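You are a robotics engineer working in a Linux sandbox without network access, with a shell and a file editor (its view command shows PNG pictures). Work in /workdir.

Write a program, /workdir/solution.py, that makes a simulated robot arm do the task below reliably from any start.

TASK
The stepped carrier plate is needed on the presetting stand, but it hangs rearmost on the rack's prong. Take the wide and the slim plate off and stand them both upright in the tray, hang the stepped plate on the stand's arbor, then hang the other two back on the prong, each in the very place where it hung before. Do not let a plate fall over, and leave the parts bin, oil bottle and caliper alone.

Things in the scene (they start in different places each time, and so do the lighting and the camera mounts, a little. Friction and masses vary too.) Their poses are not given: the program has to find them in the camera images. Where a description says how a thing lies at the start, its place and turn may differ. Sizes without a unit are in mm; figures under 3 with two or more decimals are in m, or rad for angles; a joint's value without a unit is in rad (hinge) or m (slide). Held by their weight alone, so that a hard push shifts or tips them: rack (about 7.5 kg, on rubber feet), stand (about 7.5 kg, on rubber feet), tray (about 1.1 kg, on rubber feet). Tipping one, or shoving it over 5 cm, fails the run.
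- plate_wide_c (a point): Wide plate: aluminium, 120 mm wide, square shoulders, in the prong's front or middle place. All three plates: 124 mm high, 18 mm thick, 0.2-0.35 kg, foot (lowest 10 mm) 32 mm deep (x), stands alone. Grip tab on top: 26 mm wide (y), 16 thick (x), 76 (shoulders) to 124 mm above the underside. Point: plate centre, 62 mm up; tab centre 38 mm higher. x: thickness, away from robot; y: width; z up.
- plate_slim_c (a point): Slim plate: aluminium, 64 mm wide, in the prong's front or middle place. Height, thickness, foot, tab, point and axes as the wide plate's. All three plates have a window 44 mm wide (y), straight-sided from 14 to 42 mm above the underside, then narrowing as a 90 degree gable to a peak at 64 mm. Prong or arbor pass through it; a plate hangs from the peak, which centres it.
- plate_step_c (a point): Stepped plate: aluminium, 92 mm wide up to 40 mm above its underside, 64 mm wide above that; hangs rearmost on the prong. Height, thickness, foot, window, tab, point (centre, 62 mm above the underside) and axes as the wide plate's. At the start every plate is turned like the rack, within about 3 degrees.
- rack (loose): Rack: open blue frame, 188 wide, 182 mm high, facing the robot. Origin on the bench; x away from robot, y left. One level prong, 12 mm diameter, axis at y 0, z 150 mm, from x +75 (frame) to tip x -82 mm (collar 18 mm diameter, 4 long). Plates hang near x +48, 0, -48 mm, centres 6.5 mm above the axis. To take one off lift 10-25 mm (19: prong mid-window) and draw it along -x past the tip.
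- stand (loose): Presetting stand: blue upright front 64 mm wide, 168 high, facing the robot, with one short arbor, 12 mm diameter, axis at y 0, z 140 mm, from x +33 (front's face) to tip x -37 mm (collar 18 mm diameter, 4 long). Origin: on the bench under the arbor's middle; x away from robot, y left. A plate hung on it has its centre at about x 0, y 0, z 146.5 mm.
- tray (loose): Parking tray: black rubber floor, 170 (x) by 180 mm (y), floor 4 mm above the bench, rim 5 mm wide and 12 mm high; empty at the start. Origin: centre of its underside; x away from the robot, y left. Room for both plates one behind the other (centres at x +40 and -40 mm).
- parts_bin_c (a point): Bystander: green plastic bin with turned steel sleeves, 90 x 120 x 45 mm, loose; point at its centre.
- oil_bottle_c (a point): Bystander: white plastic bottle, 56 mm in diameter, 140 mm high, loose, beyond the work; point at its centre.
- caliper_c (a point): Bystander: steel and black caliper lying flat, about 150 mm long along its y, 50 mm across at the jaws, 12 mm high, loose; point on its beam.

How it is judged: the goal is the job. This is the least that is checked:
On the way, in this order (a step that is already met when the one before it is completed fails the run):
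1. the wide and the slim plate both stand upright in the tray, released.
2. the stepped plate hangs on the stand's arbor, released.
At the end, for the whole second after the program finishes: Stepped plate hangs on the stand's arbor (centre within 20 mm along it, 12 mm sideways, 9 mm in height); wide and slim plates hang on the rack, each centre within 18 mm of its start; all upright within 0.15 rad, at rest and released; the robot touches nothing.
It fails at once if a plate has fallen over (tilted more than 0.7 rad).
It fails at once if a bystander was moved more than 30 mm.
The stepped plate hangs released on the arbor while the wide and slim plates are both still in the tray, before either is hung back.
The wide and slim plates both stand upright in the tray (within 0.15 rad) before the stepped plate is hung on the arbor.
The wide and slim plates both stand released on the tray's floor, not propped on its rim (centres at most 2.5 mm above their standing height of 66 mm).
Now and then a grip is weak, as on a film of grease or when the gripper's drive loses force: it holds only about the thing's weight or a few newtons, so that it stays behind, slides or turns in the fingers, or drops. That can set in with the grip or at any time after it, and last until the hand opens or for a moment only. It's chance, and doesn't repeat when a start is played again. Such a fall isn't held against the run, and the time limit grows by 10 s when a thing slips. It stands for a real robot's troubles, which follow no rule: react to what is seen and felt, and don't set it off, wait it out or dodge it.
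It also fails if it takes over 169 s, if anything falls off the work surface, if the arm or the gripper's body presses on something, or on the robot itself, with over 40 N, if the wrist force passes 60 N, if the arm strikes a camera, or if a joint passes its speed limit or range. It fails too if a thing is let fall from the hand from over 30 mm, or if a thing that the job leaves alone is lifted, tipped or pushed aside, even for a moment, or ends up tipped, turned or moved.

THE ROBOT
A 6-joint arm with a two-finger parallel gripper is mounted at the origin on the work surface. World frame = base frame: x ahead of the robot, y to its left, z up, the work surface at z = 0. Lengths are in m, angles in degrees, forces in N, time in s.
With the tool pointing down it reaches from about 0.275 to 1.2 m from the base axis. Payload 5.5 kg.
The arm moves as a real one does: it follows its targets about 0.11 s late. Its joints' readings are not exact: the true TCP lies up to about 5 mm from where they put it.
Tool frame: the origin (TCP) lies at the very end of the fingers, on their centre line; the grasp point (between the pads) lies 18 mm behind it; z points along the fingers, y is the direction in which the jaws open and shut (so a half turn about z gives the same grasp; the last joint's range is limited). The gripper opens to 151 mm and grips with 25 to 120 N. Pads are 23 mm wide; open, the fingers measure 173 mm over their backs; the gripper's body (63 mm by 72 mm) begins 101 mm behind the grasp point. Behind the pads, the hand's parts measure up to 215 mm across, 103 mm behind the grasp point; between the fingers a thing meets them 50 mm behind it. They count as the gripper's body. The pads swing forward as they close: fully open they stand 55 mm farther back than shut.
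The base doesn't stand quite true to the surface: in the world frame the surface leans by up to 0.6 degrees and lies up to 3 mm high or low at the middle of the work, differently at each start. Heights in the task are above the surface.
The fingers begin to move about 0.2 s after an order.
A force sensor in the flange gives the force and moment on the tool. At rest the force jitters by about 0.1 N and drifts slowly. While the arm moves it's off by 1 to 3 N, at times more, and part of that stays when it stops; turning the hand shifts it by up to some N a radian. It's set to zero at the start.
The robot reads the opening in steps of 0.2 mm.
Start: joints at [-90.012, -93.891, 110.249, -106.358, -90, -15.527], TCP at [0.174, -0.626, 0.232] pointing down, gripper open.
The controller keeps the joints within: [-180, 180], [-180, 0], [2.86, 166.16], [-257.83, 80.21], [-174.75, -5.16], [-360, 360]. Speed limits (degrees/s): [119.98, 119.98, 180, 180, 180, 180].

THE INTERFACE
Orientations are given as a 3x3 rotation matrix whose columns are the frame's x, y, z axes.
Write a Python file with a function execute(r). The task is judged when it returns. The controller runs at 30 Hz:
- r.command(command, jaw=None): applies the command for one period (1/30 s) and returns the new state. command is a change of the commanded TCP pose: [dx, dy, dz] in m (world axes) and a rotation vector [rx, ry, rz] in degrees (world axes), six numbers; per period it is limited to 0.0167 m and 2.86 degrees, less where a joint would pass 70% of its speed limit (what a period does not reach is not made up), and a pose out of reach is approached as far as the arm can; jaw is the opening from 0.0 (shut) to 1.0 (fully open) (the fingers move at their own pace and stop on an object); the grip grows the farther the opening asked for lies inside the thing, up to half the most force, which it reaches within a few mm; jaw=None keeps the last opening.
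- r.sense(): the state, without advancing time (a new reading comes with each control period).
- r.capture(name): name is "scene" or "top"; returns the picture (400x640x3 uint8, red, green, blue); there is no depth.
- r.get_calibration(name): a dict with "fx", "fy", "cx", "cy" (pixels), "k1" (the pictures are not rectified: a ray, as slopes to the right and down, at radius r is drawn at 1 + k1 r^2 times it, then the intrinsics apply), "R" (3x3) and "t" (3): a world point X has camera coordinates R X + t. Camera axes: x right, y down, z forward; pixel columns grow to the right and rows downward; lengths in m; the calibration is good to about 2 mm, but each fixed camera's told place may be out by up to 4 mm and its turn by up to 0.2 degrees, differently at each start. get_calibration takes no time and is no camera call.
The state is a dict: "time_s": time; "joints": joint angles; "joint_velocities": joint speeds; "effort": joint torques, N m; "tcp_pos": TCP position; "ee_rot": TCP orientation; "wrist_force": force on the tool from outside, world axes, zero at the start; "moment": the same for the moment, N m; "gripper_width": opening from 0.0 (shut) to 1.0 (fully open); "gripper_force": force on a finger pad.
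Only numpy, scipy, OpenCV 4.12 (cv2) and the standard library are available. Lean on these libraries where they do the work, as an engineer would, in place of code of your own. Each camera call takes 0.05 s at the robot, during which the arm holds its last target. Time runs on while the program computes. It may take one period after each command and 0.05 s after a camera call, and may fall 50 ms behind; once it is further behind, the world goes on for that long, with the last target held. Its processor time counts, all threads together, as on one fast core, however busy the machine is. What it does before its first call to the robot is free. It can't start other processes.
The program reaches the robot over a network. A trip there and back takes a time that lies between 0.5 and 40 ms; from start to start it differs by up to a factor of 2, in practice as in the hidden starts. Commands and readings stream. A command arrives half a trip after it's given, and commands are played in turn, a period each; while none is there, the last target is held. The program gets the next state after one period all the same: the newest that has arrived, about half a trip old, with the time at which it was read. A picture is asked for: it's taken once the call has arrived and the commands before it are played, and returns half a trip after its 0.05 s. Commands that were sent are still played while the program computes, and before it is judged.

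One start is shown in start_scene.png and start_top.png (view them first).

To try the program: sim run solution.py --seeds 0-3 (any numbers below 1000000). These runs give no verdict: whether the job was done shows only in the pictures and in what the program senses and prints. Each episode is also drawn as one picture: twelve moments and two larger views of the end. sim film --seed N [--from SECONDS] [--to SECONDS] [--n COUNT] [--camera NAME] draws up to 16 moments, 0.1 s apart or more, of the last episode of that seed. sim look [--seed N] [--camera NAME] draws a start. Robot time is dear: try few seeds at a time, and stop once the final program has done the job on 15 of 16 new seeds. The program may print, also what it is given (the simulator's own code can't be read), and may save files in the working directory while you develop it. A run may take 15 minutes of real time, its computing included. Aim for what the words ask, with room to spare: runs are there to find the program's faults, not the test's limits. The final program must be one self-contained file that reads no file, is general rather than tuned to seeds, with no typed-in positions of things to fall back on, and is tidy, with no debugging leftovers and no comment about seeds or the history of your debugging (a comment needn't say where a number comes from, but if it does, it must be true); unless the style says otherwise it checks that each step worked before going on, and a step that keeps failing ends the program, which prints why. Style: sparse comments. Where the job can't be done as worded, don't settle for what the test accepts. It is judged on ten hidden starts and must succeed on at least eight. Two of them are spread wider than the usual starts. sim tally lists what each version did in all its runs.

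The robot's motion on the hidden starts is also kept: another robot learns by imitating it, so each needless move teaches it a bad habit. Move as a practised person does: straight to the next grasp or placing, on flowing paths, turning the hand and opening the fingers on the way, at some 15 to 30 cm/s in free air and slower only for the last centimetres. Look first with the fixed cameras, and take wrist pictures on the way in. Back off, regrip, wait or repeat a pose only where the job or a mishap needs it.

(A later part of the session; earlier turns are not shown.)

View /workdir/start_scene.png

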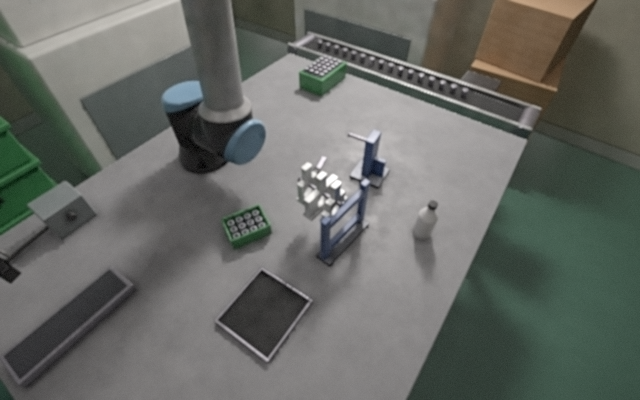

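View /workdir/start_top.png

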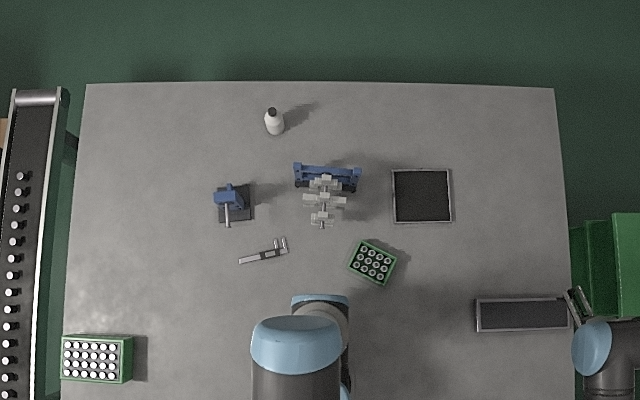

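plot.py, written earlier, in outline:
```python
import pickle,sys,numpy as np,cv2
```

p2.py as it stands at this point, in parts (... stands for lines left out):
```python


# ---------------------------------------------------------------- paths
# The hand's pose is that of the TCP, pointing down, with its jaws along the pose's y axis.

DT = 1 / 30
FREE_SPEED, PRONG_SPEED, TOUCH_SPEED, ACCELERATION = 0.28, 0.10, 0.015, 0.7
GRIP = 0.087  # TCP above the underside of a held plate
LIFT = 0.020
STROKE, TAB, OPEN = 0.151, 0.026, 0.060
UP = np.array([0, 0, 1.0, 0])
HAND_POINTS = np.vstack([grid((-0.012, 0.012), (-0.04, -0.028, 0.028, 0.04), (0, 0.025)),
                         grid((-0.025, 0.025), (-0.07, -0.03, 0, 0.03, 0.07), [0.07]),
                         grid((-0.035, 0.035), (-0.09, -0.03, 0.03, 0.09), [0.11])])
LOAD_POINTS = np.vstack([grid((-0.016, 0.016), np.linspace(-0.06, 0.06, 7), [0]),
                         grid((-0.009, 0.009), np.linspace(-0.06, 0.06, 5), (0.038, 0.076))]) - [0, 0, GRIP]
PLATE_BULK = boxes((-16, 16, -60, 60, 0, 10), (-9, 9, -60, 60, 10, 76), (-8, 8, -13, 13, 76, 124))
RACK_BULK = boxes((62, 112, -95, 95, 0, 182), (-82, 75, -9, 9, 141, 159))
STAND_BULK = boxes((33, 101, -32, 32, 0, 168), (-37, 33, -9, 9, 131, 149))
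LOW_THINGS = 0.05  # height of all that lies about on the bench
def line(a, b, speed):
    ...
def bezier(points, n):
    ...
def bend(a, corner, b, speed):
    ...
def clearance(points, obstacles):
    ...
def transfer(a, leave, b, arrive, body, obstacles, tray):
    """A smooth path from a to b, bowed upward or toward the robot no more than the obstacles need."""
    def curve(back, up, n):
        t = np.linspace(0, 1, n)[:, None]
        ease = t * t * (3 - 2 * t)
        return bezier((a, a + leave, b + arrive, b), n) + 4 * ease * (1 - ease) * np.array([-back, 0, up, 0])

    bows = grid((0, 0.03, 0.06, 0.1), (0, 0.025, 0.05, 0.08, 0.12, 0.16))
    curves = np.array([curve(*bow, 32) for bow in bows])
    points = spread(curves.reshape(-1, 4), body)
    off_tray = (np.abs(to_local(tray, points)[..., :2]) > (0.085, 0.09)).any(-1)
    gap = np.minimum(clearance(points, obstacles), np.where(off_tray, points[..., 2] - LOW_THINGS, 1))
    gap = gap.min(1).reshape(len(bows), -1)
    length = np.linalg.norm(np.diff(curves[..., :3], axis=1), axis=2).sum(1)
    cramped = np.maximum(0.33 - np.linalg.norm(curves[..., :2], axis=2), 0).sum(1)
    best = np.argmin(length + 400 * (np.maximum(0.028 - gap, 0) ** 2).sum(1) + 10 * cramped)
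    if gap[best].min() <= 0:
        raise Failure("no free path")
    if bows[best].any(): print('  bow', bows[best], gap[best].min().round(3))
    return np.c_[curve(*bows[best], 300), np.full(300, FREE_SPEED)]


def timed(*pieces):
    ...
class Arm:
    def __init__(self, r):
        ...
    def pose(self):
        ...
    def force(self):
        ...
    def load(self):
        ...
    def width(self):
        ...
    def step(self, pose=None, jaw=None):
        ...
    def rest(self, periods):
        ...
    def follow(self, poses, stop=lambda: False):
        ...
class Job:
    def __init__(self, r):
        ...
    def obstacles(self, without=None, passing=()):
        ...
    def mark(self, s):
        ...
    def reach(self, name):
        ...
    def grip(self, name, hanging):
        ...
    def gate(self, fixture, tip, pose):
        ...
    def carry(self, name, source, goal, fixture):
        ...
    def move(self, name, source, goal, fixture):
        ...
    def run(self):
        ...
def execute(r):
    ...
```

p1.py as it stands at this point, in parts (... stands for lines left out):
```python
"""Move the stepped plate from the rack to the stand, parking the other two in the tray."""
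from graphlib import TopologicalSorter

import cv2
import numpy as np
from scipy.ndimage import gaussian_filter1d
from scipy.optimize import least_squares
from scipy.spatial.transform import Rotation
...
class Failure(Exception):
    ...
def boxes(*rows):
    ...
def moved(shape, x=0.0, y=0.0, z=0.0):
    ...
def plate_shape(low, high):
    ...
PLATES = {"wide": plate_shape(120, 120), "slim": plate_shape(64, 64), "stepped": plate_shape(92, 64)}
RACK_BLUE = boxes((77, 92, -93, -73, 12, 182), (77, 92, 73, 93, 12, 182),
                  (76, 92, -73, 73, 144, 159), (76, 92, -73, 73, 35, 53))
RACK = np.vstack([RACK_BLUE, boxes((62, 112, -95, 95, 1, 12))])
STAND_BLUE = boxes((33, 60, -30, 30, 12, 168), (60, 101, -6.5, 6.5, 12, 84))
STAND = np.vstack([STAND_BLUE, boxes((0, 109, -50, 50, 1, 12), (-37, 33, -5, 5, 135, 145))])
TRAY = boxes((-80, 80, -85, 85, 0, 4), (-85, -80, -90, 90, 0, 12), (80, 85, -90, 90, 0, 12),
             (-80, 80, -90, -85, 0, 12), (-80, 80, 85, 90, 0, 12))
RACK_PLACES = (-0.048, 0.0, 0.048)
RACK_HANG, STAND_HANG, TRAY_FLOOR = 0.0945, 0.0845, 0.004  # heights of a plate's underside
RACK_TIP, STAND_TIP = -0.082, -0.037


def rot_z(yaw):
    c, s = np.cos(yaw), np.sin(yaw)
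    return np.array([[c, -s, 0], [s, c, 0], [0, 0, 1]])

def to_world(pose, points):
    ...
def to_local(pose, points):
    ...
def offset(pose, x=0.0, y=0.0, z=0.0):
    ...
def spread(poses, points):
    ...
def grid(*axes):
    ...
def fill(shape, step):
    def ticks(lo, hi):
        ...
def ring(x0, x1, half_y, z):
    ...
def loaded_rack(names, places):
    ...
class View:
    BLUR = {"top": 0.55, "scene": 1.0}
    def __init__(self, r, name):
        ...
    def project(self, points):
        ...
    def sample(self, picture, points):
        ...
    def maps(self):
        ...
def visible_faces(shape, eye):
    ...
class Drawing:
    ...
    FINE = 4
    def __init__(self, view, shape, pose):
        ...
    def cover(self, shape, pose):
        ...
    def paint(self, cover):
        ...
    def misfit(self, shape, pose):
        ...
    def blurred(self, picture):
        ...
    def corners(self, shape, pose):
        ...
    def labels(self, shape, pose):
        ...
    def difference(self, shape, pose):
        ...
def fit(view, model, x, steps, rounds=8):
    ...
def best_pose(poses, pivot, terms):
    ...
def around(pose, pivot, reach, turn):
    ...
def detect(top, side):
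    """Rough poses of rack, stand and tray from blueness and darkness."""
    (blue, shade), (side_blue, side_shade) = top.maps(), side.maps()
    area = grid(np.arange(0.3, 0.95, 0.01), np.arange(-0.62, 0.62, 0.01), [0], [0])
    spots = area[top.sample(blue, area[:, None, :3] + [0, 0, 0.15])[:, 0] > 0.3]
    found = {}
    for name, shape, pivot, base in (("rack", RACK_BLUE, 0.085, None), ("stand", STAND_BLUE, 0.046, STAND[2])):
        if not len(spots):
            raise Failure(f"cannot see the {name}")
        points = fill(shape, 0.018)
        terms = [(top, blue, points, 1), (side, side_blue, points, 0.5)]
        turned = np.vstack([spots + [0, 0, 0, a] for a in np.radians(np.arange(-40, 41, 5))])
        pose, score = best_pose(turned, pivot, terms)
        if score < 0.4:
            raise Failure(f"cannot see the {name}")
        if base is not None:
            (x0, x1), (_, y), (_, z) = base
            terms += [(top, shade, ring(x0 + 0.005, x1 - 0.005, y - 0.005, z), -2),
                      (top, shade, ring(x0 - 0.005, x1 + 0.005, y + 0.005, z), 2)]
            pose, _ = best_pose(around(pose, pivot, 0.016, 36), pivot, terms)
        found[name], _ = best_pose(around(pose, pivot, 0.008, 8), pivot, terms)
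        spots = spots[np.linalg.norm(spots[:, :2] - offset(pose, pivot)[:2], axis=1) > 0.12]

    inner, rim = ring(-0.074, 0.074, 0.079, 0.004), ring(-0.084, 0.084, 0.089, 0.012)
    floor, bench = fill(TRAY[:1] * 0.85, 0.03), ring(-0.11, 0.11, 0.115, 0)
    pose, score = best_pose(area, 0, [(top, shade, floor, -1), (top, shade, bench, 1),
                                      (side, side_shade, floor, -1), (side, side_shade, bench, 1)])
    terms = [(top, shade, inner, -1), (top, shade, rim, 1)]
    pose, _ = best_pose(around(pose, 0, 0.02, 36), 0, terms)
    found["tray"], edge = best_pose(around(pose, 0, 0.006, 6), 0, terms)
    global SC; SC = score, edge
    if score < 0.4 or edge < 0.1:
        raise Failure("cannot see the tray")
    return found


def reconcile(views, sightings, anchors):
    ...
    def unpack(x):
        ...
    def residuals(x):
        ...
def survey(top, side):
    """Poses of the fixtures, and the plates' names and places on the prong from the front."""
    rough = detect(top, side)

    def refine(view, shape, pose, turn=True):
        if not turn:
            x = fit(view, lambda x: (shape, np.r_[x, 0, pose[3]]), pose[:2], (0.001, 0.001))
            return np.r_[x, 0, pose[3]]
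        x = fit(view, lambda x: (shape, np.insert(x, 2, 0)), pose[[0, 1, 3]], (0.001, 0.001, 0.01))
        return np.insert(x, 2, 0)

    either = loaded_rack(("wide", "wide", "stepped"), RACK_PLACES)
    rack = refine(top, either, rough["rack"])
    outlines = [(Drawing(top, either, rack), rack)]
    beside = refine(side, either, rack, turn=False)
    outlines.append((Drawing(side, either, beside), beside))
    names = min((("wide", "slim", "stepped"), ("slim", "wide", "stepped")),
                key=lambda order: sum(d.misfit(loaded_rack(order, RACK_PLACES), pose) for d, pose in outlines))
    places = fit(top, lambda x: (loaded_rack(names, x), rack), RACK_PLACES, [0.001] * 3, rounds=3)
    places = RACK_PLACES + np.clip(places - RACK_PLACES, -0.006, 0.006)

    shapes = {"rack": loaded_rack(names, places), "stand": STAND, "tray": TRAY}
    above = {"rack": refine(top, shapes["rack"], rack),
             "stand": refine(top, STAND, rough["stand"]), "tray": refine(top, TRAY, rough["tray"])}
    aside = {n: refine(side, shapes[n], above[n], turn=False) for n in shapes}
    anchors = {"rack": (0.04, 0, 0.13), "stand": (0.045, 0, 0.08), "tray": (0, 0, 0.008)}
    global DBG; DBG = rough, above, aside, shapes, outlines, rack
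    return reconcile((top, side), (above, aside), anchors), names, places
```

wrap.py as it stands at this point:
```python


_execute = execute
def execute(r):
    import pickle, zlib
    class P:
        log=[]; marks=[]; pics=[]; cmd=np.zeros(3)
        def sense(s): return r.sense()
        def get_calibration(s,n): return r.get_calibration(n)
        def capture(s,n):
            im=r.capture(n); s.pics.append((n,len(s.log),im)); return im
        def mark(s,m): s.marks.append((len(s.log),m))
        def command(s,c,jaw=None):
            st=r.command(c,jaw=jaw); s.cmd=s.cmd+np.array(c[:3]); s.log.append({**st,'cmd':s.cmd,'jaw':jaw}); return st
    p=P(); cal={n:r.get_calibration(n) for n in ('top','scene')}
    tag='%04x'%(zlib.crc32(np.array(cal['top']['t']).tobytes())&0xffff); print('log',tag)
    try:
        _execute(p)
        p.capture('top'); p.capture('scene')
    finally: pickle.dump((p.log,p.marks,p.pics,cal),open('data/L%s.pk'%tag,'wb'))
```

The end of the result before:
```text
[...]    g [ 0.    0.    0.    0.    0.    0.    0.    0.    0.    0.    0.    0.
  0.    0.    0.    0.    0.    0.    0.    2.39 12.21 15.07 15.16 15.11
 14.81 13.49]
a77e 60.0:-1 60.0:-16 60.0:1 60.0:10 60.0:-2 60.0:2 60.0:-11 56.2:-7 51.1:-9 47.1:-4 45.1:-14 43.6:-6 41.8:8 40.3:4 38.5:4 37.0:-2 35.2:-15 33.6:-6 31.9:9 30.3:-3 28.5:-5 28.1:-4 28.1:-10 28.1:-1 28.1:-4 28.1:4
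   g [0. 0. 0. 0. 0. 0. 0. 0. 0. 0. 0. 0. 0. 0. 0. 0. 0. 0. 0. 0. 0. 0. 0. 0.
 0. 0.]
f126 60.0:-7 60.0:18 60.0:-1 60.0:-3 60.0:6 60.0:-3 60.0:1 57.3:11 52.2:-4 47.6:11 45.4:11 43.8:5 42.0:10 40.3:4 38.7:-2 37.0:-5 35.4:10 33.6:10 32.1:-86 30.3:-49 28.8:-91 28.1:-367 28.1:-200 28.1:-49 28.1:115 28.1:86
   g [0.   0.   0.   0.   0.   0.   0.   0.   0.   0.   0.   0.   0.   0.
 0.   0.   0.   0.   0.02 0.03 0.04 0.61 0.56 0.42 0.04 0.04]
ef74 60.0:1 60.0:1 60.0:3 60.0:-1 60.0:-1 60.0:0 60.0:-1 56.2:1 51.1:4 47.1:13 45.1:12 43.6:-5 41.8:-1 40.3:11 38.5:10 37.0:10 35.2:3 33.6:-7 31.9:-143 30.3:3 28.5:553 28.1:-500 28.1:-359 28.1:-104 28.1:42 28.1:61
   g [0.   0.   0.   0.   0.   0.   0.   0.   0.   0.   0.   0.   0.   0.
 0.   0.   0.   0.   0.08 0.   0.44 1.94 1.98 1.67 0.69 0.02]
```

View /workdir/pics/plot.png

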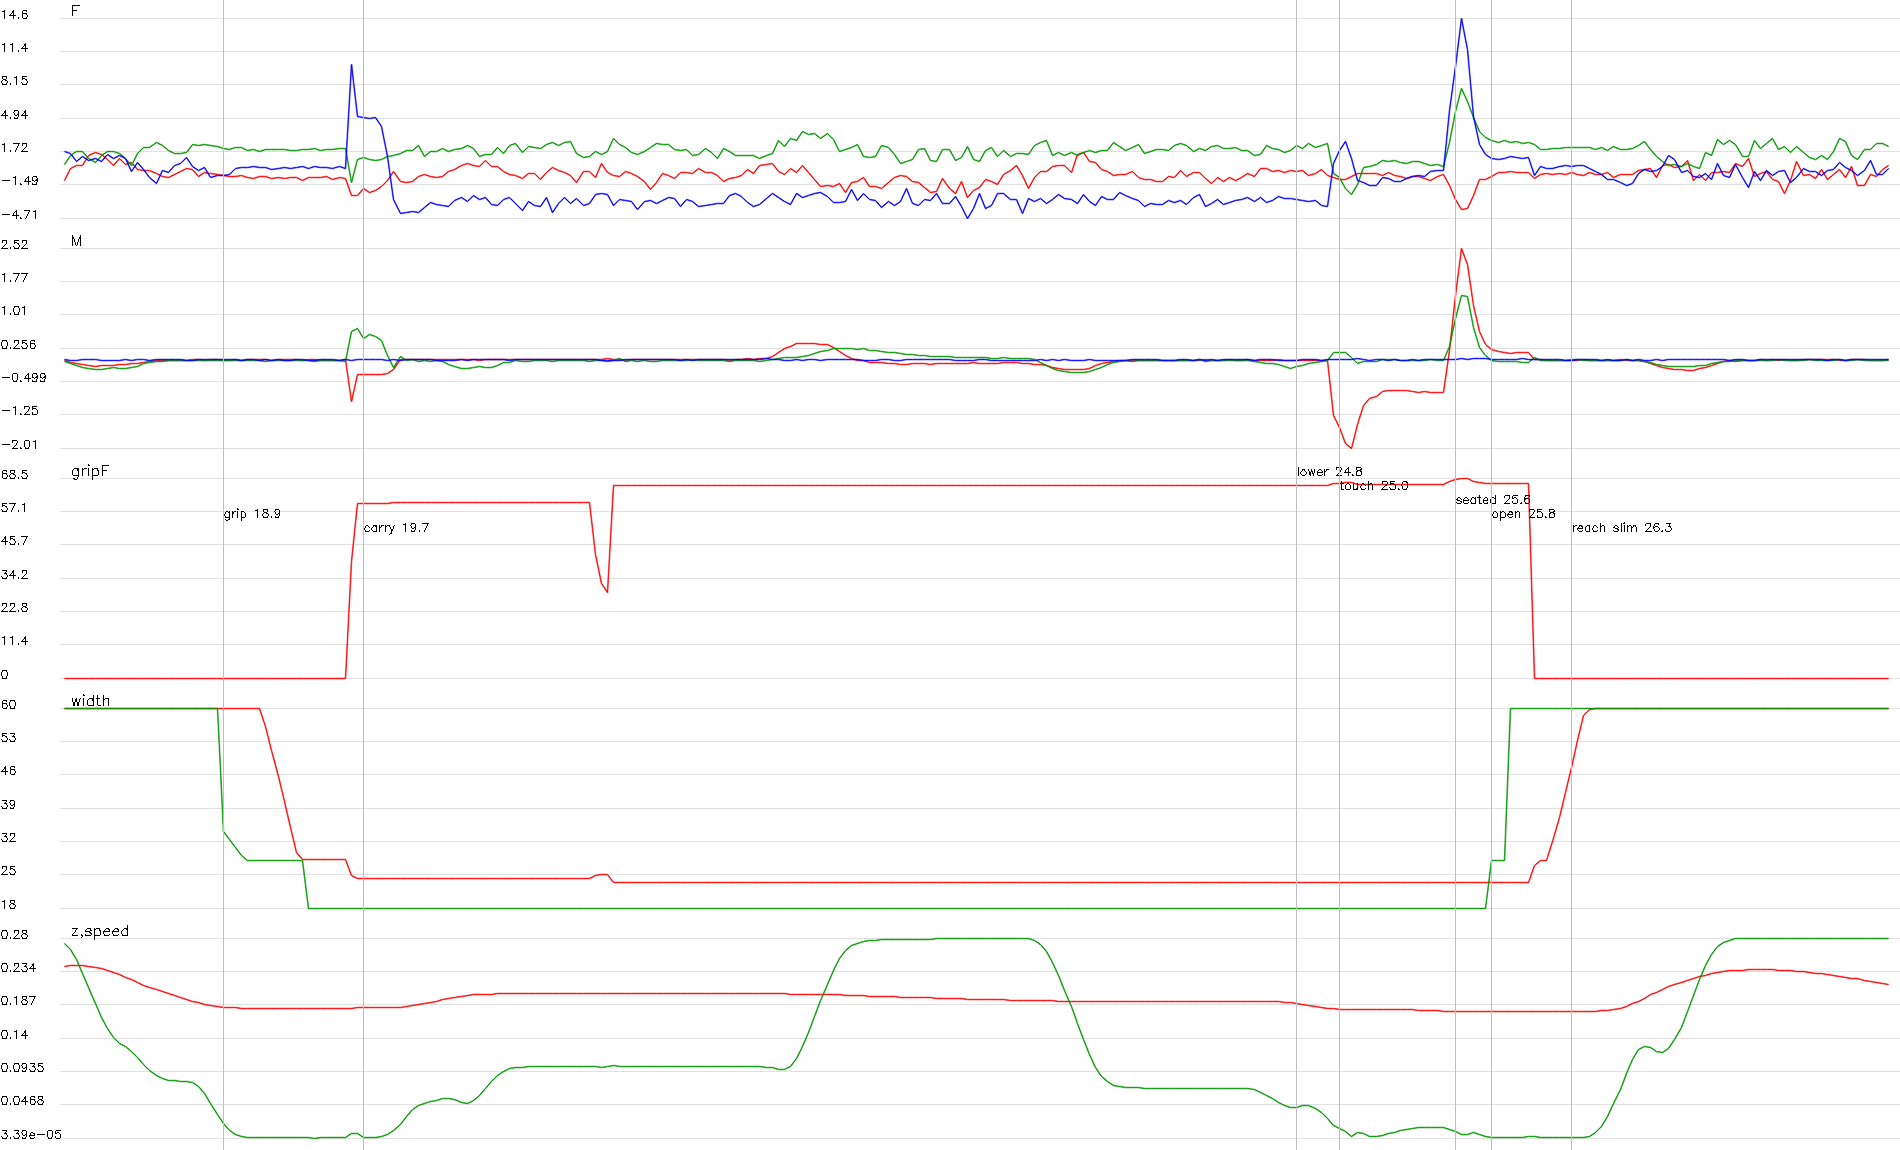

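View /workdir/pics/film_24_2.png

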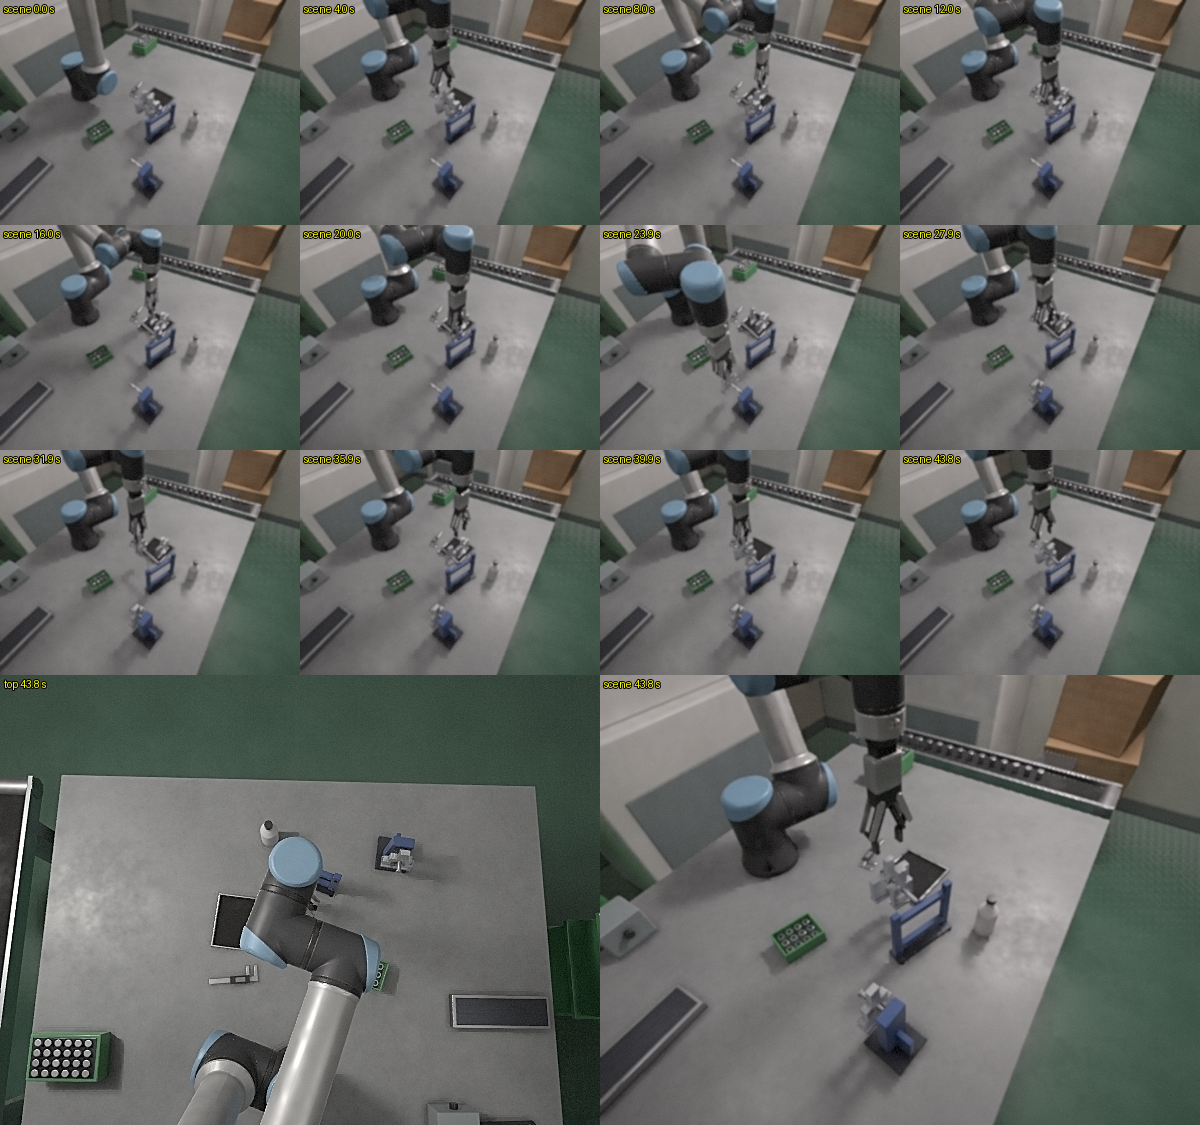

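```bash
cd /workdir; sim tally; python3 - <<'E'
from plot import *
np.set_printoptions(suppress=True,precision=3,linewidth=200)
for tag in ('0055','d771','2c0d','a77e','f126','ef74'):
    A,marks,_,_=load(tag); y=A['yaw']; 
    a=np.zeros_like(A['cmd']); a[2:]=np.diff(A['cmd'],2,axis=0)*900
    ax=np.cos(y)*a[:,0]+np.sin(y)*a[:,1]
    c=[i for i,m in marks if m=='carry']; l=[i for i,m in marks if m=='lower']
    I=np.concatenate([np.arange(i+12,j-3) for i,j in zip(c,l)])
    X=np.stack([ax[I-k] for k in range(10)]+[np.ones(len(I))],1); Y=-A['M'][I,1]/.43
    w=np.linalg.lstsq(X,Y,rcond=None)[0]; print(tag,w,'res',(X@w-Y).std().round(3),abs(X@w-Y).max().round(2),'dt',np.unique(np.diff(A['time_s']).round(2)))
    for i in c[:2]: print('   ',(-(A['M'][i+6:i+36,1]-A['M'][i-14:i-9,1].mean())/.43).round(2))
    print('   W',[round(float(A['F'][i+14:i+26,2].mean()-A['F'][i-14:i-9,2].mean()),1) for i in c])
E
```

```text
version 1, grab.py: 2 runs, on seeds 0-1; peak wrist force 0 N, highest fall 0 mm, largest shift of a thing to be left alone 0 mm
version 2, grab.py: 14 runs, on seeds 2-15; peak wrist force 0 N, highest fall 0 mm, largest shift of a thing to be left alone 0 mm
version 3, dev.py: 1 runs, on seeds 1; peak wrist force 15 N, highest fall 1 mm, largest shift of a thing to be left alone 6 mm
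version 4, dev.py: 1 runs, on seeds 1; peak wrist force 28 N, highest fall 0 mm, largest shift of a thing to be left alone 1 mm
version 5, dev.py: 6 runs, on seeds 1-6; peak wrist force 26 N, highest fall 0 mm, largest shift of a thing to be left alone 1 mm
The program as it stands hasn't run.
0055 [-0.091  0.199 -0.59  -0.022 -0.382  0.016 -0.11  -0.026  0.014 -0.038  0.04 ] res 0.024 0.07 dt [0.03]
    [0.15 0.07 0.07 0.1  0.12 0.1  0.1  0.15 0.23 0.38 0.48 0.49 0.42 0.37 0.39 0.4  0.32 0.26 0.22 0.14 0.12 0.15 0.11 0.11 0.14 0.09 0.11 0.13 0.11 0.13]
    [-0.23 -0.12 -0.05 -0.11 -0.05 -0.06 -0.06 -0.03 -0.    0.18  0.3   0.31  0.25  0.22  0.25  0.27  0.17  0.09  0.01 -0.01 -0.04 -0.05 -0.03 -0.06 -0.08 -0.07 -0.07 -0.03 -0.07 -0.08]
   W [-3.3, -3.4, -2.8, -3.9, -3.4]
d771 [-0.079  0.135 -0.614 -0.017 -0.444  0.21  -0.333  0.204 -0.167  0.055  0.069] res 0.023 0.12 dt [0.03]
    [-0.01 -0.05  0.01  0.01  0.02  0.03  0.04  0.08  0.18  0.28  0.38  0.38  0.32  0.27  0.32  0.31  0.23  0.13  0.07  0.06  0.03  0.03  0.02 -0.03  0.03 -0.01  0.03 -0.   -0.   -0.01]
    [-0.16 -0.07 -0.01 -0.    0.07  0.04  0.03  0.06  0.14  0.29  0.41  0.42  0.35  0.33  0.34  0.33  0.26  0.11  0.08  0.03  0.02  0.    0.01  0.03  0.01  0.   -0.01 -0.    0.   -0.01]
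   W [-3.0, -3.3, -3.2, -4.0, -2.8]
2c0d [ 0.15  -0.409  0.232 -0.993  0.575 -0.852  0.779 -0.804  0.562 -0.237  0.414] res 0.041 0.13 dt [0.03]
    [0.83 0.47 0.49 0.57 0.6  0.59 0.61 0.59 0.76 0.86 0.97 0.97 0.91 0.86 0.89 0.89 0.82 0.71 0.69 0.65 0.57 0.59 0.61 0.61 0.59 0.56 0.57 0.59 0.52 0.58]
    [-0.18 -0.22 -0.18 -0.15 -0.14 -0.13 -0.12 -0.11 -0.02  0.11  0.24  0.22  0.17  0.11  0.14  0.18  0.09  0.01 -0.08 -0.09 -0.11 -0.1  -0.09 -0.12 -0.09 -0.14 -0.12 -0.12 -0.09 -0.12]
   W [-4.9, -3.1, -3.2, -4.3, -3.0]
a77e [ 0.32  -0.579  0.301 -0.855  0.215 -0.359  0.286 -0.414  0.336 -0.163 -0.18 ] res 0.061 0.17 dt [0.03]
    [ 0.09 -0.02 -0.12 -0.03 -0.03 -0.   -0.    0.08  0.16  0.27  0.34  0.38  0.31  0.29  0.33  0.35  0.23  0.12  0.1   0.01  0.01  0.06 -0.03 -0.03  0.    0.02 -0.02  0.   -0.    0.01]
    [-0.11 -0.02  0.04  0.01  0.03  0.02  0.04  0.1   0.15  0.36  0.45  0.42  0.38  0.37  0.38  0.47  0.29  0.22  0.2   0.13  0.09  0.09  0.1   0.09  0.08  0.08  0.08  0.06  0.06  0.1 ]
   W [-2.8, -3.0, -1.8, -3.1, -3.6]
f126 [-0.052  0.13  -0.587  0.08  -0.609  0.249 -0.232 -0.011 -0.    -0.015  0.011] res 0.027 0.09 dt [0.03]
    [-0.05 -0.05 -0.03  0.01  0.05  0.04  0.05  0.09  0.17  0.31  0.42  0.45  0.37  0.32  0.37  0.38  0.34  0.21  0.14  0.11  0.08  0.04  0.02  0.05  0.05  0.07  0.05  0.    0.05  0.08]
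    [-0.02 -0.09 -0.02  0.    0.    0.02  0.02  0.07  0.16  0.26  0.38  0.39  0.34  0.29  0.34  0.35  0.24  0.19  0.12  0.07  0.08  0.03  0.04  0.01 -0.    0.04  0.01  0.02  0.03  0.05]
   W [-3.4, -2.2, -3.3, -2.7, -3.2]
ef74 [-0.086  0.146 -0.58  -0.129 -0.201 -0.202  0.038 -0.081  0.014 -0.006 -0.457] res 0.03 0.1 dt [0.03]
    [-0.12 -0.09 -0.12 -0.06 -0.06 -0.06 -0.03  0.    0.06  0.26  0.36  0.35  0.33  0.26  0.3   0.25  0.18  0.12  0.02 -0.02 -0.02 -0.03 -0.07 -0.05 -0.06 -0.08 -0.05 -0.05 -0.06 -0.05]
    [-0.   -0.07 -0.03 -0.02  0.01  0.01  0.03  0.06  0.14  0.29  0.38  0.4   0.32  0.31  0.3   0.34  0.23  0.15  0.09 -0.    0.03  0.01 -0.01  0.01  0.06 -0.    0.01  0.01 -0.02  0.03]
   W [-2.4, -2.7, -3.4, -3.5, -3.7]
```

```bash
cd /workdir; cat > p2.py <<'E'


# ---------------------------------------------------------------- paths
# The hand's pose is that of the TCP, pointing down, with its jaws along the pose's y axis.
# A path is rows of pose, speed limit and phase.

DT = 1 / 30
FREE_SPEED, ACCELERATION, TOUCH_SPEED = 0.28, 0.7, 0.013
RISE, DRAW, AIR, ENTER, SLIDE, LOWER = range(6)
GRIP = 0.087  # TCP above the underside of a held plate
LIFT = 0.020
STROKE, TAB, OPEN, SQUEEZE = 0.151, 0.026, 0.058, 0.018
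UP = np.array([0, 0, 1.0, 0])

HAND_POINTS = np.vstack([grid((-0.012, 0.012), (-0.04, -0.028, 0.028, 0.04), (0, 0.025)),
                         grid((-0.025, 0.025), (-0.07, -0.03, 0, 0.03, 0.07), [0.07]),
                         grid((-0.035, 0.035), (-0.09, -0.03, 0.03, 0.09), [0.11])])
LOAD_POINTS = np.vstack([grid((-0.016, 0.016), np.linspace(-0.06, 0.06, 7), [0]),
                         grid((-0.009, 0.009), np.linspace(-0.06, 0.06, 5), (0.038, 0.076))]) - [0, 0, GRIP]
PLATE_BULK = moved(boxes((-16, 16, -60, 60, 0, 10), (-9, 9, -60, 60, 10, 76), (-8, 8, -13, 13, 76, 124)), z=-GRIP)
RACK_BULK = boxes((62, 112, -95, 95, 0, 182), (-82, 75, -9, 9, 141, 159))
STAND_BULK = boxes((33, 101, -32, 32, 0, 168), (-37, 33, -9, 9, 131, 149))
LOW_THINGS = 0.05  # the bin, the caliper and the tray all lie below this


def leg(poses, speed, phase):
    return np.c_[poses, np.full((len(poses), 2), (speed, phase))]


def line(a, b, speed, phase=AIR):
    return leg(np.linspace(a, b, 2 + int(np.linalg.norm((b - a)[:3]) / 0.001)), speed, phase)


def bezier(a, b, c, d, n=30):
    t = np.linspace(0, 1, n)[:, None]
    return (1 - t) ** 3 * a + 3 * (1 - t) ** 2 * t * b + 3 * (1 - t) * t ** 2 * c + t ** 3 * d


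def clearance(points, obstacles):
    least = np.full(points.shape[:-1], np.inf, np.float32)
    for shape, pose in obstacles:
        local = np.float32(to_local(pose, points)).T
        for box in np.float32(shape):
            gaps = [np.maximum(np.abs(c - (lo + hi) / 2) - (hi - lo) / 2, 0) ** 2 for c, (lo, hi) in zip(local, box)]
            least = np.minimum(least, sum(gaps).T)
    return np.sqrt(least)


def transfer(a, leave, b, arrive, body, obstacles):
    """A smooth path from a to b, bowed upward or toward the robot no more than the obstacles need."""
    scale = min(1, np.linalg.norm((b - a)[:3]) / 0.08)

    def curve(back, up, n):
        t = np.linspace(0, 1, n)[:, None]
        ease = t * t * (3 - 2 * t)
        bow = 4 * ease * (1 - ease) * np.array([-back, 0, up, 0])
        return bezier(a, a + scale * leave, b + scale * arrive, b, n) + bow

    bows = grid((0, 0.025, 0.05, 0.1), (0, 0.025, 0.05, 0.08, 0.12, 0.16))
    curves = np.array([curve(*bow, 32) for bow in bows])
    points = spread(curves.reshape(-1, 4), body)
    from_ends = np.minimum(*[np.linalg.norm(curves[..., :2] - end[:2], axis=2) for end in (a, b)])
    headroom = points[..., 2].min(1).reshape(from_ends.shape) - LOW_THINGS + np.maximum(0.06 - 1.5 * from_ends, 0)
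    gap = np.minimum(clearance(points, obstacles).min(1).reshape(from_ends.shape), headroom)
    length = np.linalg.norm(np.diff(curves[..., :3], axis=1), axis=2).sum(1)
    cramped = np.maximum(0.33 - np.linalg.norm(curves[..., :2], axis=2), 0).sum(1)
    best = np.argmin(length + 400 * (np.maximum(0.028 - gap, 0) ** 2).sum(1) + 10 * cramped)
    if gap[best].min() <= 0:
        raise Failure("no free path")
    if bows[best].any() or gap[best].min() < .02: print('  bow', bows[best], gap[best].min().round(3))  # DEV
    return leg(curve(*bows[best], 300), FREE_SPEED, AIR)


def timed(*legs):
    """Poses and phases, one a period, that run through the legs from rest to rest."""
    path = np.vstack(legs)
    path = path[np.r_[True, np.linalg.norm(np.diff(path[:, :3], axis=0), axis=1) > 1e-7]]
    if len(path) < 2:
        return path[:, :4], path[:, 5]
    along = np.r_[0, np.cumsum(np.linalg.norm(np.diff(path[:, :3], axis=0), axis=1))]
    s, ds = np.linspace(0, along[-1], max(5, int(along[-1] / 0.001)), retstep=True)
    path = np.column_stack([np.interp(s, along, column) for column in path.T])
    bending = gaussian_filter1d(np.gradient(path[:, :3], ds, axis=0), 2, axis=0, order=1) / ds
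    turning = np.abs(np.gradient(path[:, 3], ds))
    v2 = np.minimum(np.minimum(path[:, 4], 1.0 / (turning + 1e-6)) ** 2,
                    ACCELERATION / (np.linalg.norm(bending, axis=1) + 1e-6))
    v2[[0, -1]] = 0
    ramp = 2 * ACCELERATION * s
    v = np.sqrt(np.maximum(np.minimum(np.minimum.accumulate(v2 - ramp) + ramp,
                                      np.minimum.accumulate((v2 + ramp)[::-1])[::-1] - ramp), 0))
    t = np.r_[0, np.cumsum(2 * ds / (v[1:] + v[:-1]))]
    ticks = np.arange(-DT, t[-1] + 3 * DT, DT)
    rows = np.column_stack([np.interp(ticks, t, column) for column in path.T])
    return gaussian_filter1d(rows[:, :4], 1.0, axis=0, mode="nearest", radius=2), np.round(rows[:, 5])


# ---------------------------------------------------------------- arm

class Arm:
    LAG = 4  # periods by which the arm follows its target
    LEVER = 0.43  # from the force sensor to the fingers

    def __init__(self, r):
        self.r = r
        self.state = r.sense()
        self.rotation = Rotation.from_matrix(self.state["ee_rot"])
        self.target = self.pose()
        self.jaw = self.width()
        self.trail = deque([self.target[:3]] * 8, maxlen=8)
        self.loads = deque(maxlen=4)

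    def pose(self):
        x_axis = np.asarray(self.state["ee_rot"])[:, 0]
        return np.r_[self.state["tcp_pos"], np.arctan2(x_axis[1], x_axis[0])]

    def width(self):
        return STROKE * self.state["gripper_width"]

    def squeeze(self):
        return self.state["gripper_force"]

    def load(self):
        """Force on the fingers in the hand's axes, less inertia. Its level parts come from the steadier moment."""
        turn = rot_z(self.pose()[3])
        mx, my, _ = np.asarray(self.state["moment"]) @ turn
        ax, ay, _ = np.diff(self.trail, 2, axis=0)[:4].mean(0) / DT ** 2 @ turn
        return np.array([ax - my / self.LEVER, ay + mx / self.LEVER, self.state["wrist_force"][2]])

    def steady_load(self):
        return np.mean(self.loads, 0)

    def step(self, pose=None, jaw=None):
        pose = self.target if pose is None else np.array(pose)
        self.jaw = self.jaw if jaw is None else jaw
        rotation = Rotation.from_euler("xz", [np.pi, pose[3]])
        turn = (rotation * self.rotation.inv()).as_rotvec(degrees=True)
        self.state = self.r.command(np.r_[(pose - self.target)[:3], turn], jaw=self.jaw / STROKE)
        self.target, self.rotation = pose, rotation
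        self.trail.append(pose[:3])
        self.loads.append(self.load())

    def rest(self, periods, until=lambda: False):
        for _ in range(periods):
            self.step()
            if until():
                return True
        return False

    def follow(self, *legs, watch=lambda phase: None):
        """Run a path until watch, told the phase that the arm is in, reports something."""
        poses, phases = timed(*legs)
        for i, pose in enumerate(poses):
            self.step(pose)
            event = watch(phases[max(i - self.LAG, 0)])
            if event:
                return event
        return None

    def halt(self):
        """Stop at the place where the arm was last read to be."""
        here = np.r_[self.pose()[:3], self.target[3]]
        for pose in np.linspace(self.target, here, 2 + int(np.linalg.norm((here - self.target)[:3]) / 0.012))[1:]:
            self.step(pose)

    def brake(self):
        speed = np.r_[self.trail[-1] - self.trail[-2], 0]
        for share in (0.75, 0.5, 0.25):
            self.step(self.target + share * speed)


class Watch:
    """What is felt while a plate is carried, against the load at the start of each phase."""
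    SIDE_LIMIT = {RISE: 15, DRAW: 0.35, AIR: 3, ENTER: 0.8, SLIDE: 5, LOWER: 1.5}

    def __init__(self, arm):
        self.arm, self.phase, self.zero, self.count = arm, None, None, 0

    def push(self):
        return self.arm.load() - self.zero

    def __call__(self, phase):
        if phase != self.phase:
            self.phase, self.zero = phase, np.mean(list(self.arm.loads)[:-1], 0)
        if self.arm.width() < (TAB + SQUEEZE) / 2 - 0.001:
            return "lost"
        x, y, z = self.push()
        self.count = self.count + 1 if np.hypot(x, y) > self.SIDE_LIMIT[phase] else 0
        if phase == LOWER:
            return "down" if z > 3 or self.count else None
        if phase == DRAW:
            return "drags" if self.count > 1 else None
        return "blocked" if self.count or abs(z) > 20 else None


# ---------------------------------------------------------------- job

class Job:
    def __init__(self, r):
        self.r = r
        self.fixtures, self.names, places = survey(View(r, "top"), View(r, "scene"))
        self.home = {n: ("rack", x) for n, x in zip(self.names, places)}
        self.at = {n: ("rack", self.grip_pose(*self.home[n])) for n in self.names}
        self.arm = Arm(r)
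        self.centred = set()
        print({k:(v*[1000,1000,1000,57.3]).round(1).tolist() for k,v in self.fixtures.items()}, self.names)  # DEV

    def grip_pose(self, support, x):
        return offset(self.fixtures[support], x, 0, REST_HEIGHT[support] + GRIP)

    def along(self, support, pose):
        return to_local(self.fixtures[support], pose[:3])[0]

    def obstacles(self, held=None):
        """All that must be kept clear of; tabs that the open hand straddles are left out."""
        found = [(RACK_BULK, self.fixtures["rack"]), (STAND_BULK, self.fixtures["stand"])]
        for name, (_, pose) in self.at.items():
            straddled = held is None and (name == self.next or np.linalg.norm((pose - self.arm.target)[:2]) < 0.015)
            if name != held:
                found.append((PLATE_BULK[:2] if straddled else PLATE_BULK, pose))
        return found

    def reach(self, name):
        self.r.mark('reach ' + name)  # DEV
        arm, goal = self.arm, self.at[name][1]
        self.next = name
        arm.jaw = OPEN
        if np.linalg.norm((goal - arm.target)[:2]) < 0.012:
            legs = [line(arm.target, goal, 0.08)]
        else:
            start, over = arm.target + 0.025 * UP, goal + 0.03 * UP
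            legs = [line(arm.target, start, 0.15),
                    transfer(start, 0.08 * UP, over, 0.08 * UP, HAND_POINTS, self.obstacles()),
                    line(over, goal, 0.08)]
        zero = arm.load()
        if arm.follow(*legs, watch=lambda _: arm.load()[2] - zero[2] > 10):
            arm.halt()
            arm.follow(line(arm.target, arm.target + 0.03 * UP, 0.1))
            raise Failure(f"the hand struck something on its way to the {name} plate")

    def centre(self, hanging, doubt):
        """Bring the fingers almost onto the tab, and sidestep by what the first touch tells."""
        arm, near = self.arm, TAB + 0.002
        ramp = np.r_[np.arange(TAB + 2 * doubt, near, -0.04 * DT), np.full(12, near)]
        for i, jaw in enumerate(ramp):
            arm.step(jaw=jaw)
            if i <= 6:
                zero = arm.steady_load()
                continue
            push, slack = (arm.load() - zero)[1], arm.width() - TAB
            if abs(push) > 0.15:
                # A hanging plate may swing away unfelt until it jams between both pads.
                jammed = hanging and arm.squeeze() > 0.6
                shift = np.sign(push) * min(slack * (1.2 if jammed else 0.5), 0.012)
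                print('  shift', round(shift * 1000, 1), round(push,2), round(arm.squeeze(),2), round(slack*1000,1))  # DEV
                arm.jaw = near + 0.002 * jammed
                arm.follow(line(arm.target, offset(arm.target, 0, shift), 0.06))
                arm.rest(3 * jammed)
                return
            if slack < 0.003:
                return

    def grip(self, name):
        self.r.mark('grip')  # DEV
        arm, (support, pose) = self.arm, self.at[name]
        first = support not in self.centred
        self.centre(support != "tray", 0.012 if first else 0.004)
        shift = np.r_[(arm.target - pose)[:2], 0, 0]
        if support == "rack":
            self.fixtures["rack"] += shift
            self.at = {n: (s, p + shift * (s == "rack")) for n, (s, p) in self.at.items()}
            if first:
                self.fixtures["stand"] += 0.8 * shift
        self.centred.add(support)
        arm.jaw = SQUEEZE
        arm.rest(18, until=lambda: arm.squeeze() > 50)
        print('  gripped', (arm.load() - arm.loads[0]).round(1), round(arm.width() * 1000, 1), round(arm.squeeze()))  # DEV
        if arm.width() < TAB - 0.005:
            return "lost"
        return "weak" if arm.squeeze() < 40 or arm.width() > TAB + 0.002 else None

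    def gate(self, support, pose):
        """The pose, level with the given one, in which a plate is well clear of the prong's tip."""
        return offset(pose, TIP[support] - 0.035 - self.along(support, pose))

    def way_out(self, support):
        """Legs that free a plate from its support, and the direction in which to go on."""
        here = self.arm.target
        if support == "tray":
            return [line(here, here + 0.015 * UP, 0.08, RISE), line(here + 0.015 * UP, here + 0.04 * UP, 0.15)], 0.07 * UP
        risen, top = here + 0.013 * UP, here + LIFT * UP
        level, gate = offset(top, -0.007), self.gate(support, top)
        clear = offset(gate, 0.022)
        return [line(here, risen, 0.05, RISE), leg(bezier(risen, top, top, level), 0.06, DRAW),
                line(level, clear, 0.1, DRAW), line(clear, gate, 0.15)], offset(gate, -0.05) - gate

    def way_down(self, start, goal):
        near = goal + min(0.008, start[2] - goal[2]) * UP
        return [line(start, near, 0.025, LOWER), line(near, goal - 0.016 * UP, TOUCH_SPEED, LOWER)]

    def way_in(self, support, goal):
        """Legs that bring a plate to rest on its support, and the direction from which they are entered."""
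        if support == "tray":
            return [line(goal + 0.04 * UP, goal + 0.028 * UP, 0.12)] + self.way_down(goal + 0.028 * UP, goal), 0.07 * UP
        top, sunk = goal + LIFT * UP, goal + (LIFT - 0.006) * UP
        gate, level = self.gate(support, top), offset(top, -0.006)
        before, after = offset(gate, 0.016), offset(gate, 0.036)
        legs = [line(gate, before, 0.1), line(before, after, 0.04, ENTER), line(after, level, 0.09, SLIDE),
                leg(bezier(level, top, top, sunk), 0.03, LOWER)]
        return legs + self.way_down(sunk, goal), offset(gate, -0.05) - gate

    def settle(self, support, watch):
        """After the touch, let a hanging plate slide down its gable until the prong is in the peak."""
        self.r.mark('touch')  # DEV
        arm = self.arm
        arm.halt()
        _, y, z = watch.push()
        if support != "tray" and abs(y) > 0.45 * z:
            side = np.sign(y)

            def seated(_):
                _, y, z = watch.push()
                return y * side < -1 or z - 1.5 * abs(y) > 4

            arm.follow(line(arm.target, offset(arm.target, 0, side * 0.012, -0.012), TOUCH_SPEED), watch=seated)
            arm.halt()

    def release(self):
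        self.r.mark('open')  # DEV
        arm = self.arm
        arm.jaw = TAB + 0.003
        arm.rest(3)
        arm.jaw = OPEN
        if not arm.rest(30, until=lambda: arm.width() > TAB + 0.008):
            raise Failure("the fingers do not open")

    def carry(self, name, support, x):
        """Take the gripped plate to its goal. Returns what ended the way."""
        self.r.mark('carry')  # DEV
        arm, source = self.arm, self.at[name][0]
        start = arm.target
        out, leave = self.way_out(source)
        for sag in (0, 0.013, 0.025, -0.009):
            goal = self.grip_pose(support, x) + sag * UP
            into, arrive = self.way_in(support, goal)
            body = np.vstack([HAND_POINTS, LOAD_POINTS - [0, 0, sag]])
            across = transfer(out[-1][-1, :4], leave, into[0][0, :4], arrive, body, self.obstacles(name))
            watch = Watch(arm)
            event = arm.follow(*out, across, *into, watch=watch)
            print(name, event, watch.phase, (to_local(goal, arm.pose()[:3]) * 1000).round(1), watch.push().round(1))  # DEV
            if event != "blocked" or watch.phase == RISE:
                break
            print(f"The {name} plate met an obstacle; trying at another height.")
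            heading = np.r_[arm.trail[-1] - arm.trail[0], 0]
            arm.halt()
            back = arm.target - 0.02 * heading / np.linalg.norm(heading) + 0.015 * UP
            if watch.phase != AIR:
                back = self.gate(support, arm.target)
            arm.follow(line(arm.target, back, 0.08))
            out, leave = [line(back, back, 0.1)], 0 * UP

        if event == "drags":
            support, goal = source, start
            arm.halt()
            above = np.r_[start[:2], arm.target[2:]]
            watch = Watch(arm)
            landed = arm.follow(line(arm.target, above, 0.05, SLIDE), *self.way_down(above, start), watch=watch)
            event = "lost" if landed == "lost" else event
        if event == "lost":
            arm.brake()
        elif event in ("down", "drags"):
            self.settle(support, watch)
            rest = np.r_[arm.target[:2], min(arm.target[2], goal[2] - sag + 0.004), goal[3]]
            print('  rest', (to_local(goal, arm.target[:3]) * 1000).round(1))  # DEV
            self.at[name] = (support, rest)
            self.centred.add(support)
        else:
            arm.halt()
            raise Failure(f"the {name} plate cannot be brought to rest on the {support}")
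        return event

    def move(self, name, support, x):
        for _ in range(4):
            self.reach(name)
            event = self.grip(name) or self.carry(name, support, x)
            self.release()
            if event == "down":
                return
            print(f"The grip on the {name} plate failed ({event}).")
            if event == "lost":
                self.find(name)
        raise Failure(f"the {name} plate keeps slipping")

    def find(self, name):
        self.arm.follow(line(self.arm.target, self.arm.target + 0.1 * UP, 0.2))
        raise Failure("lost")

    def run(self):
        front, middle, rear = self.names
        self.move(front, "tray", 0.04)
        self.move(middle, "tray", -0.04)
        self.move(rear, "stand", 0)
        self.move(middle, *self.home[middle])
        self.move(front, *self.home[front])
        self.arm.follow(line(self.arm.target, self.arm.target + 0.07 * UP, 0.2))


def execute(r):
    try:
        Job(r).run()
    except Failure as reason:
        print("Stopped:", reason)
E
python3 - <<'E'
s=open('p1.py').read()
s=s.replace('''RACK_HANG, STAND_HANG, TRAY_FLOOR = 0.0945, 0.0845, 0.004  # heights of a plate's underside
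RACK_TIP, STAND_TIP = -0.082, -0.037''','''REST_HEIGHT = {"rack": 0.0945, "stand": 0.0845, "tray": 0.004, "bench": 0.0}  # of a plate's underside
TIP = {"rack": -0.082, "stand": -0.037}''').replace("RACK_HANG",'REST_HEIGHT["rack"]').replace("from graphlib","from collections import deque\nfrom graphlib")
s=s.replace("global DBG; DBG = rough, above, aside, shapes, outlines, rack","global DBG; DBG = rough, above, aside, shapes, outlines, rack  # DEV").replace("SC = score, edge","SC = score, edge  # DEV")
open('p1.py','w').write(s)
w=open('wrap.py').read()
w=w.replace("    finally: pickle","""    finally:
        g=np.array([l['gripper_force'] for l in p.log]); t=[l['time_s'] for l in p.log]
        for (i,m),(j,_) in zip(p.marks,p.marks[1:]+[(len(g),0)]):
            if m=='carry' and j-i>25 and np.ptp(g[i+18:j-4])>.6: print('!! grip force varies',round(t[i],1),g[i+18:j-4].min().round(1),g[i+18:j-4].max().round(1))
        pickle""")
open('wrap.py','w').write(w)
E
cat p1.py p2.py wrap.py > dev.py; sim run dev.py --seeds 4,7-9 | grep -v drawn
```

```text
seed 4: ran (47.55 s, 0.53 s of it while the program computed)
  peaks (forces smoothed over 0.04 s; joint_speed as a share of its limit): {'wrist_N': 16.95, 'joint_speed': 0.36}
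  printed:
    log 2c0d
    {'rack': [524.0, 100.5, 0.6, 21.5], 'stand': [548.7, -193.5, 0.6, -6.3], 'tray': [542.8, 355.3, 0.6, -0.8]} ('slim', 'wide', 'stepped')
      shift -6.0 -0.44 0.26 12.1
      gripped [-0.8  0.3  3.8] 24.1 61
      bow [0.1   0.025] 0.026
    slim down 5.0 [-0.1 -0.1  0.2] [-1.5 -1.5 11.4]
      rest [-0.1 -0.1  0.2]
      bow [0.025 0.   ] 0.027
      gripped [-1.   0.5  3.4] 24.1 60
      bow [0.05 0.  ] 0.026
    wide down 5.0 [-0.2 -0.1  0.6] [-1.2  1.7  8.3]
      rest [-0.2 -0.1  0.6]
      gripped [-1.4  1.3  4.6] 24.1 60
    stepped down 5.0 [-0.1 -0.1  1.4] [-0.2 -2.2  3.4]
      rest [-0.1 -0.1  1.4]
      gripped [-1.9 -0.6  6.1] 24.1 60
      bow [0.05 0.  ] 0.026
    wide down 5.0 [-0.2  0.1  0.9] [-0.8 -0.2  5.3]
      rest [-0.2  0.1  0.9]
      gripped [-1.6 -0.6  5.1] 24.3 61
      bow [0.1 0. ] 0.024
    slim down 5.0 [-0.1  0.   0.9] [-1.1 -0.4  4.6]
      rest [-0.1  0.   0.9]
seed 7: ran (50.29 s, 0.47 s of it while the program computed)
  peaks (forces smoothed over 0.04 s; joint_speed as a share of its limit): {'wrist_N': 16.11, 'joint_speed': 0.31}
  printed:
    log 6a66
    {'rack': [644.2, 181.9, 0.7, -12.0], 'stand': [559.7, -176.8, 0.2, 5.4], 'tray': [497.3, 0.6, 0.4, -3.9]} ('slim', 'wide', 'stepped')
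      gripped [ 0.9 -3.4  2.1] 24.1 60
    slim down 5.0 [-0.1 -0.   0.4] [-1.  -0.5 10. ]
      rest [-0.1 -0.   0.4]
      shift 1.4 0.16 0.02 2.8
      gripped [ 2.7 -4.5  3.1] 24.1 60
    wide down 5.0 [-0.1 -0.   1. ] [-0.8 -1.   8.4]
      rest [-0.1 -0.   1. ]
      shift -8.4 -4.2 1.82 7.0
      gripped [-1.5  5.4  7. ] 24.1 60
      bow [0.   0.08] 0.026
    stepped drags 1.0 [161.3 328.5  27.1] [ 0.1 -0.6  0.6]
      rest [0.1 3.8 4.4]
    The grip on the stepped plate failed (drags).
      gripped [-1.4  0.2  4.3] 24.1 60
      bow [0.   0.08] 0.026
    stepped down 5.0 [-0.2  0.1 12.6] [-0.3 -2.8  3.7]
      rest [-0.1 -5.   7.7]
      shift -3.5 -4.2 1.67 7.0
      gripped [-1.4 -1.1  3.9] 24.1 60
    wide down 5.0 [-0.2 -0.   7.3] [-0.3  2.   1.7]
      rest [-0.2  4.5  2.9]
      shift -1.4 -0.78 0.39 2.8
      gripped [-1.4 -0.8  3.9] 24.3 60
    slim down 5.0 [-0.2  0.1  6.3] [-0.5  2.1  2.6]
      rest [-0.2  5.2  1.3]
    !! grip force varies 21.9 6.2 8.3
seed 8: ran (46.17 s, 0.54 s of it while the program computed)
  peaks (forces smoothed over 0.04 s; joint_speed as a share of its limit): {'wrist_N': 21.23, 'joint_speed': 0.34}
  printed:
    log 3ad4
    {'rack': [554.8, -33.7, -0.9, -2.7], 'stand': [553.2, 292.0, -2.3, -1.9], 'tray': [529.3, -254.5, 0.1, -4.4]} ('wide', 'slim', 'stepped')
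      shift -1.5 -0.92 0.45 3.0
      gripped [-0.6 -0.   1.1] 24.1 60
      bow [0.05 0.  ] 0.026
    wide down 5.0 [-0.   0.1  0.4] [-0.   3.4 11.9]
      rest [-0.   0.1  0.4]
      gripped [-2.  -0.2  3.6] 24.3 60
    slim down 5.0 [-0.2  0.2  0.6] [-0.   0.4  4. ]
      rest [-0.2  0.2  0.6]
      gripped [-2.  -0.1  4.5] 24.3 60
    stepped down 5.0 [-0.2  0.   3.1] [-0.3  2.1  2.6]
      rest [-0.3  1.5  1.8]
      gripped [-1.5  3.   6.5] 24.3 59
    slim down 5.0 [-0.2  0.   1.2] [-0.4 -1.8  2.2]
      rest [-0.2  0.   1.2]
      gripped [-1.7  3.3  7. ] 24.3 59
      bow [0.05 0.  ] 0.026
    wide down 5.0 [-0.1  0.   0.9] [-1.5  0.   5. ]
      rest [-0.1  0.   0.9]
seed 9: ran (48.1 s, 0.83 s of it while the program computed)
  peaks (forces smoothed over 0.04 s; joint_speed as a share of its limit): {'wrist_N': 22.35, 'joint_speed': 0.39}
  printed:
    log f2d1
    {'rack': [499.8, 204.0, 0.6, 4.1], 'stand': [609.0, -318.7, 0.7, 7.9], 'tray': [477.4, -83.9, 0.7, -7.6]} ('slim', 'wide', 'stepped')
      shift -3.5 -0.29 0.26 7.0
      gripped [-1.4 -0.4  2.4] 24.1 60
      bow [0.025 0.   ] 0.026
    slim down 5.0 [-0.1  0.1  1.9] [-0.1  1.8 10.6]
      rest [-0.1  0.1  1.9]
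      gripped [-1.7  0.2  3.6] 24.1 60
    wide down 5.0 [-0.   0.1  2.4] [-0.5  3.6 12.3]
      rest [-0.   0.1  2.4]
      gripped [-1.8  0.4  5.2] 24.1 60
      bow [0.   0.05] 0.025
    stepped down 5.0 [-0.1 -0.   3.2] [-0.1 -1.7  2.6]
      rest [-0.  -1.7  1.8]
      gripped [-1.6  3.6  7.7] 24.1 59
    wide down 5.0 [-0.2  0.   0.8] [-1.7  0.1  6.7]
      rest [-0.2  0.   0.8]
      gripped [-1.6  1.7  5.7] 24.1 59
      bow [0.025 0.   ] 0.026
    slim down 5.0 [-0.2 -0.   1. ] [-1.5 -0.4  5.1]
      rest [-0.2 -0.   1. ]
4 run
```

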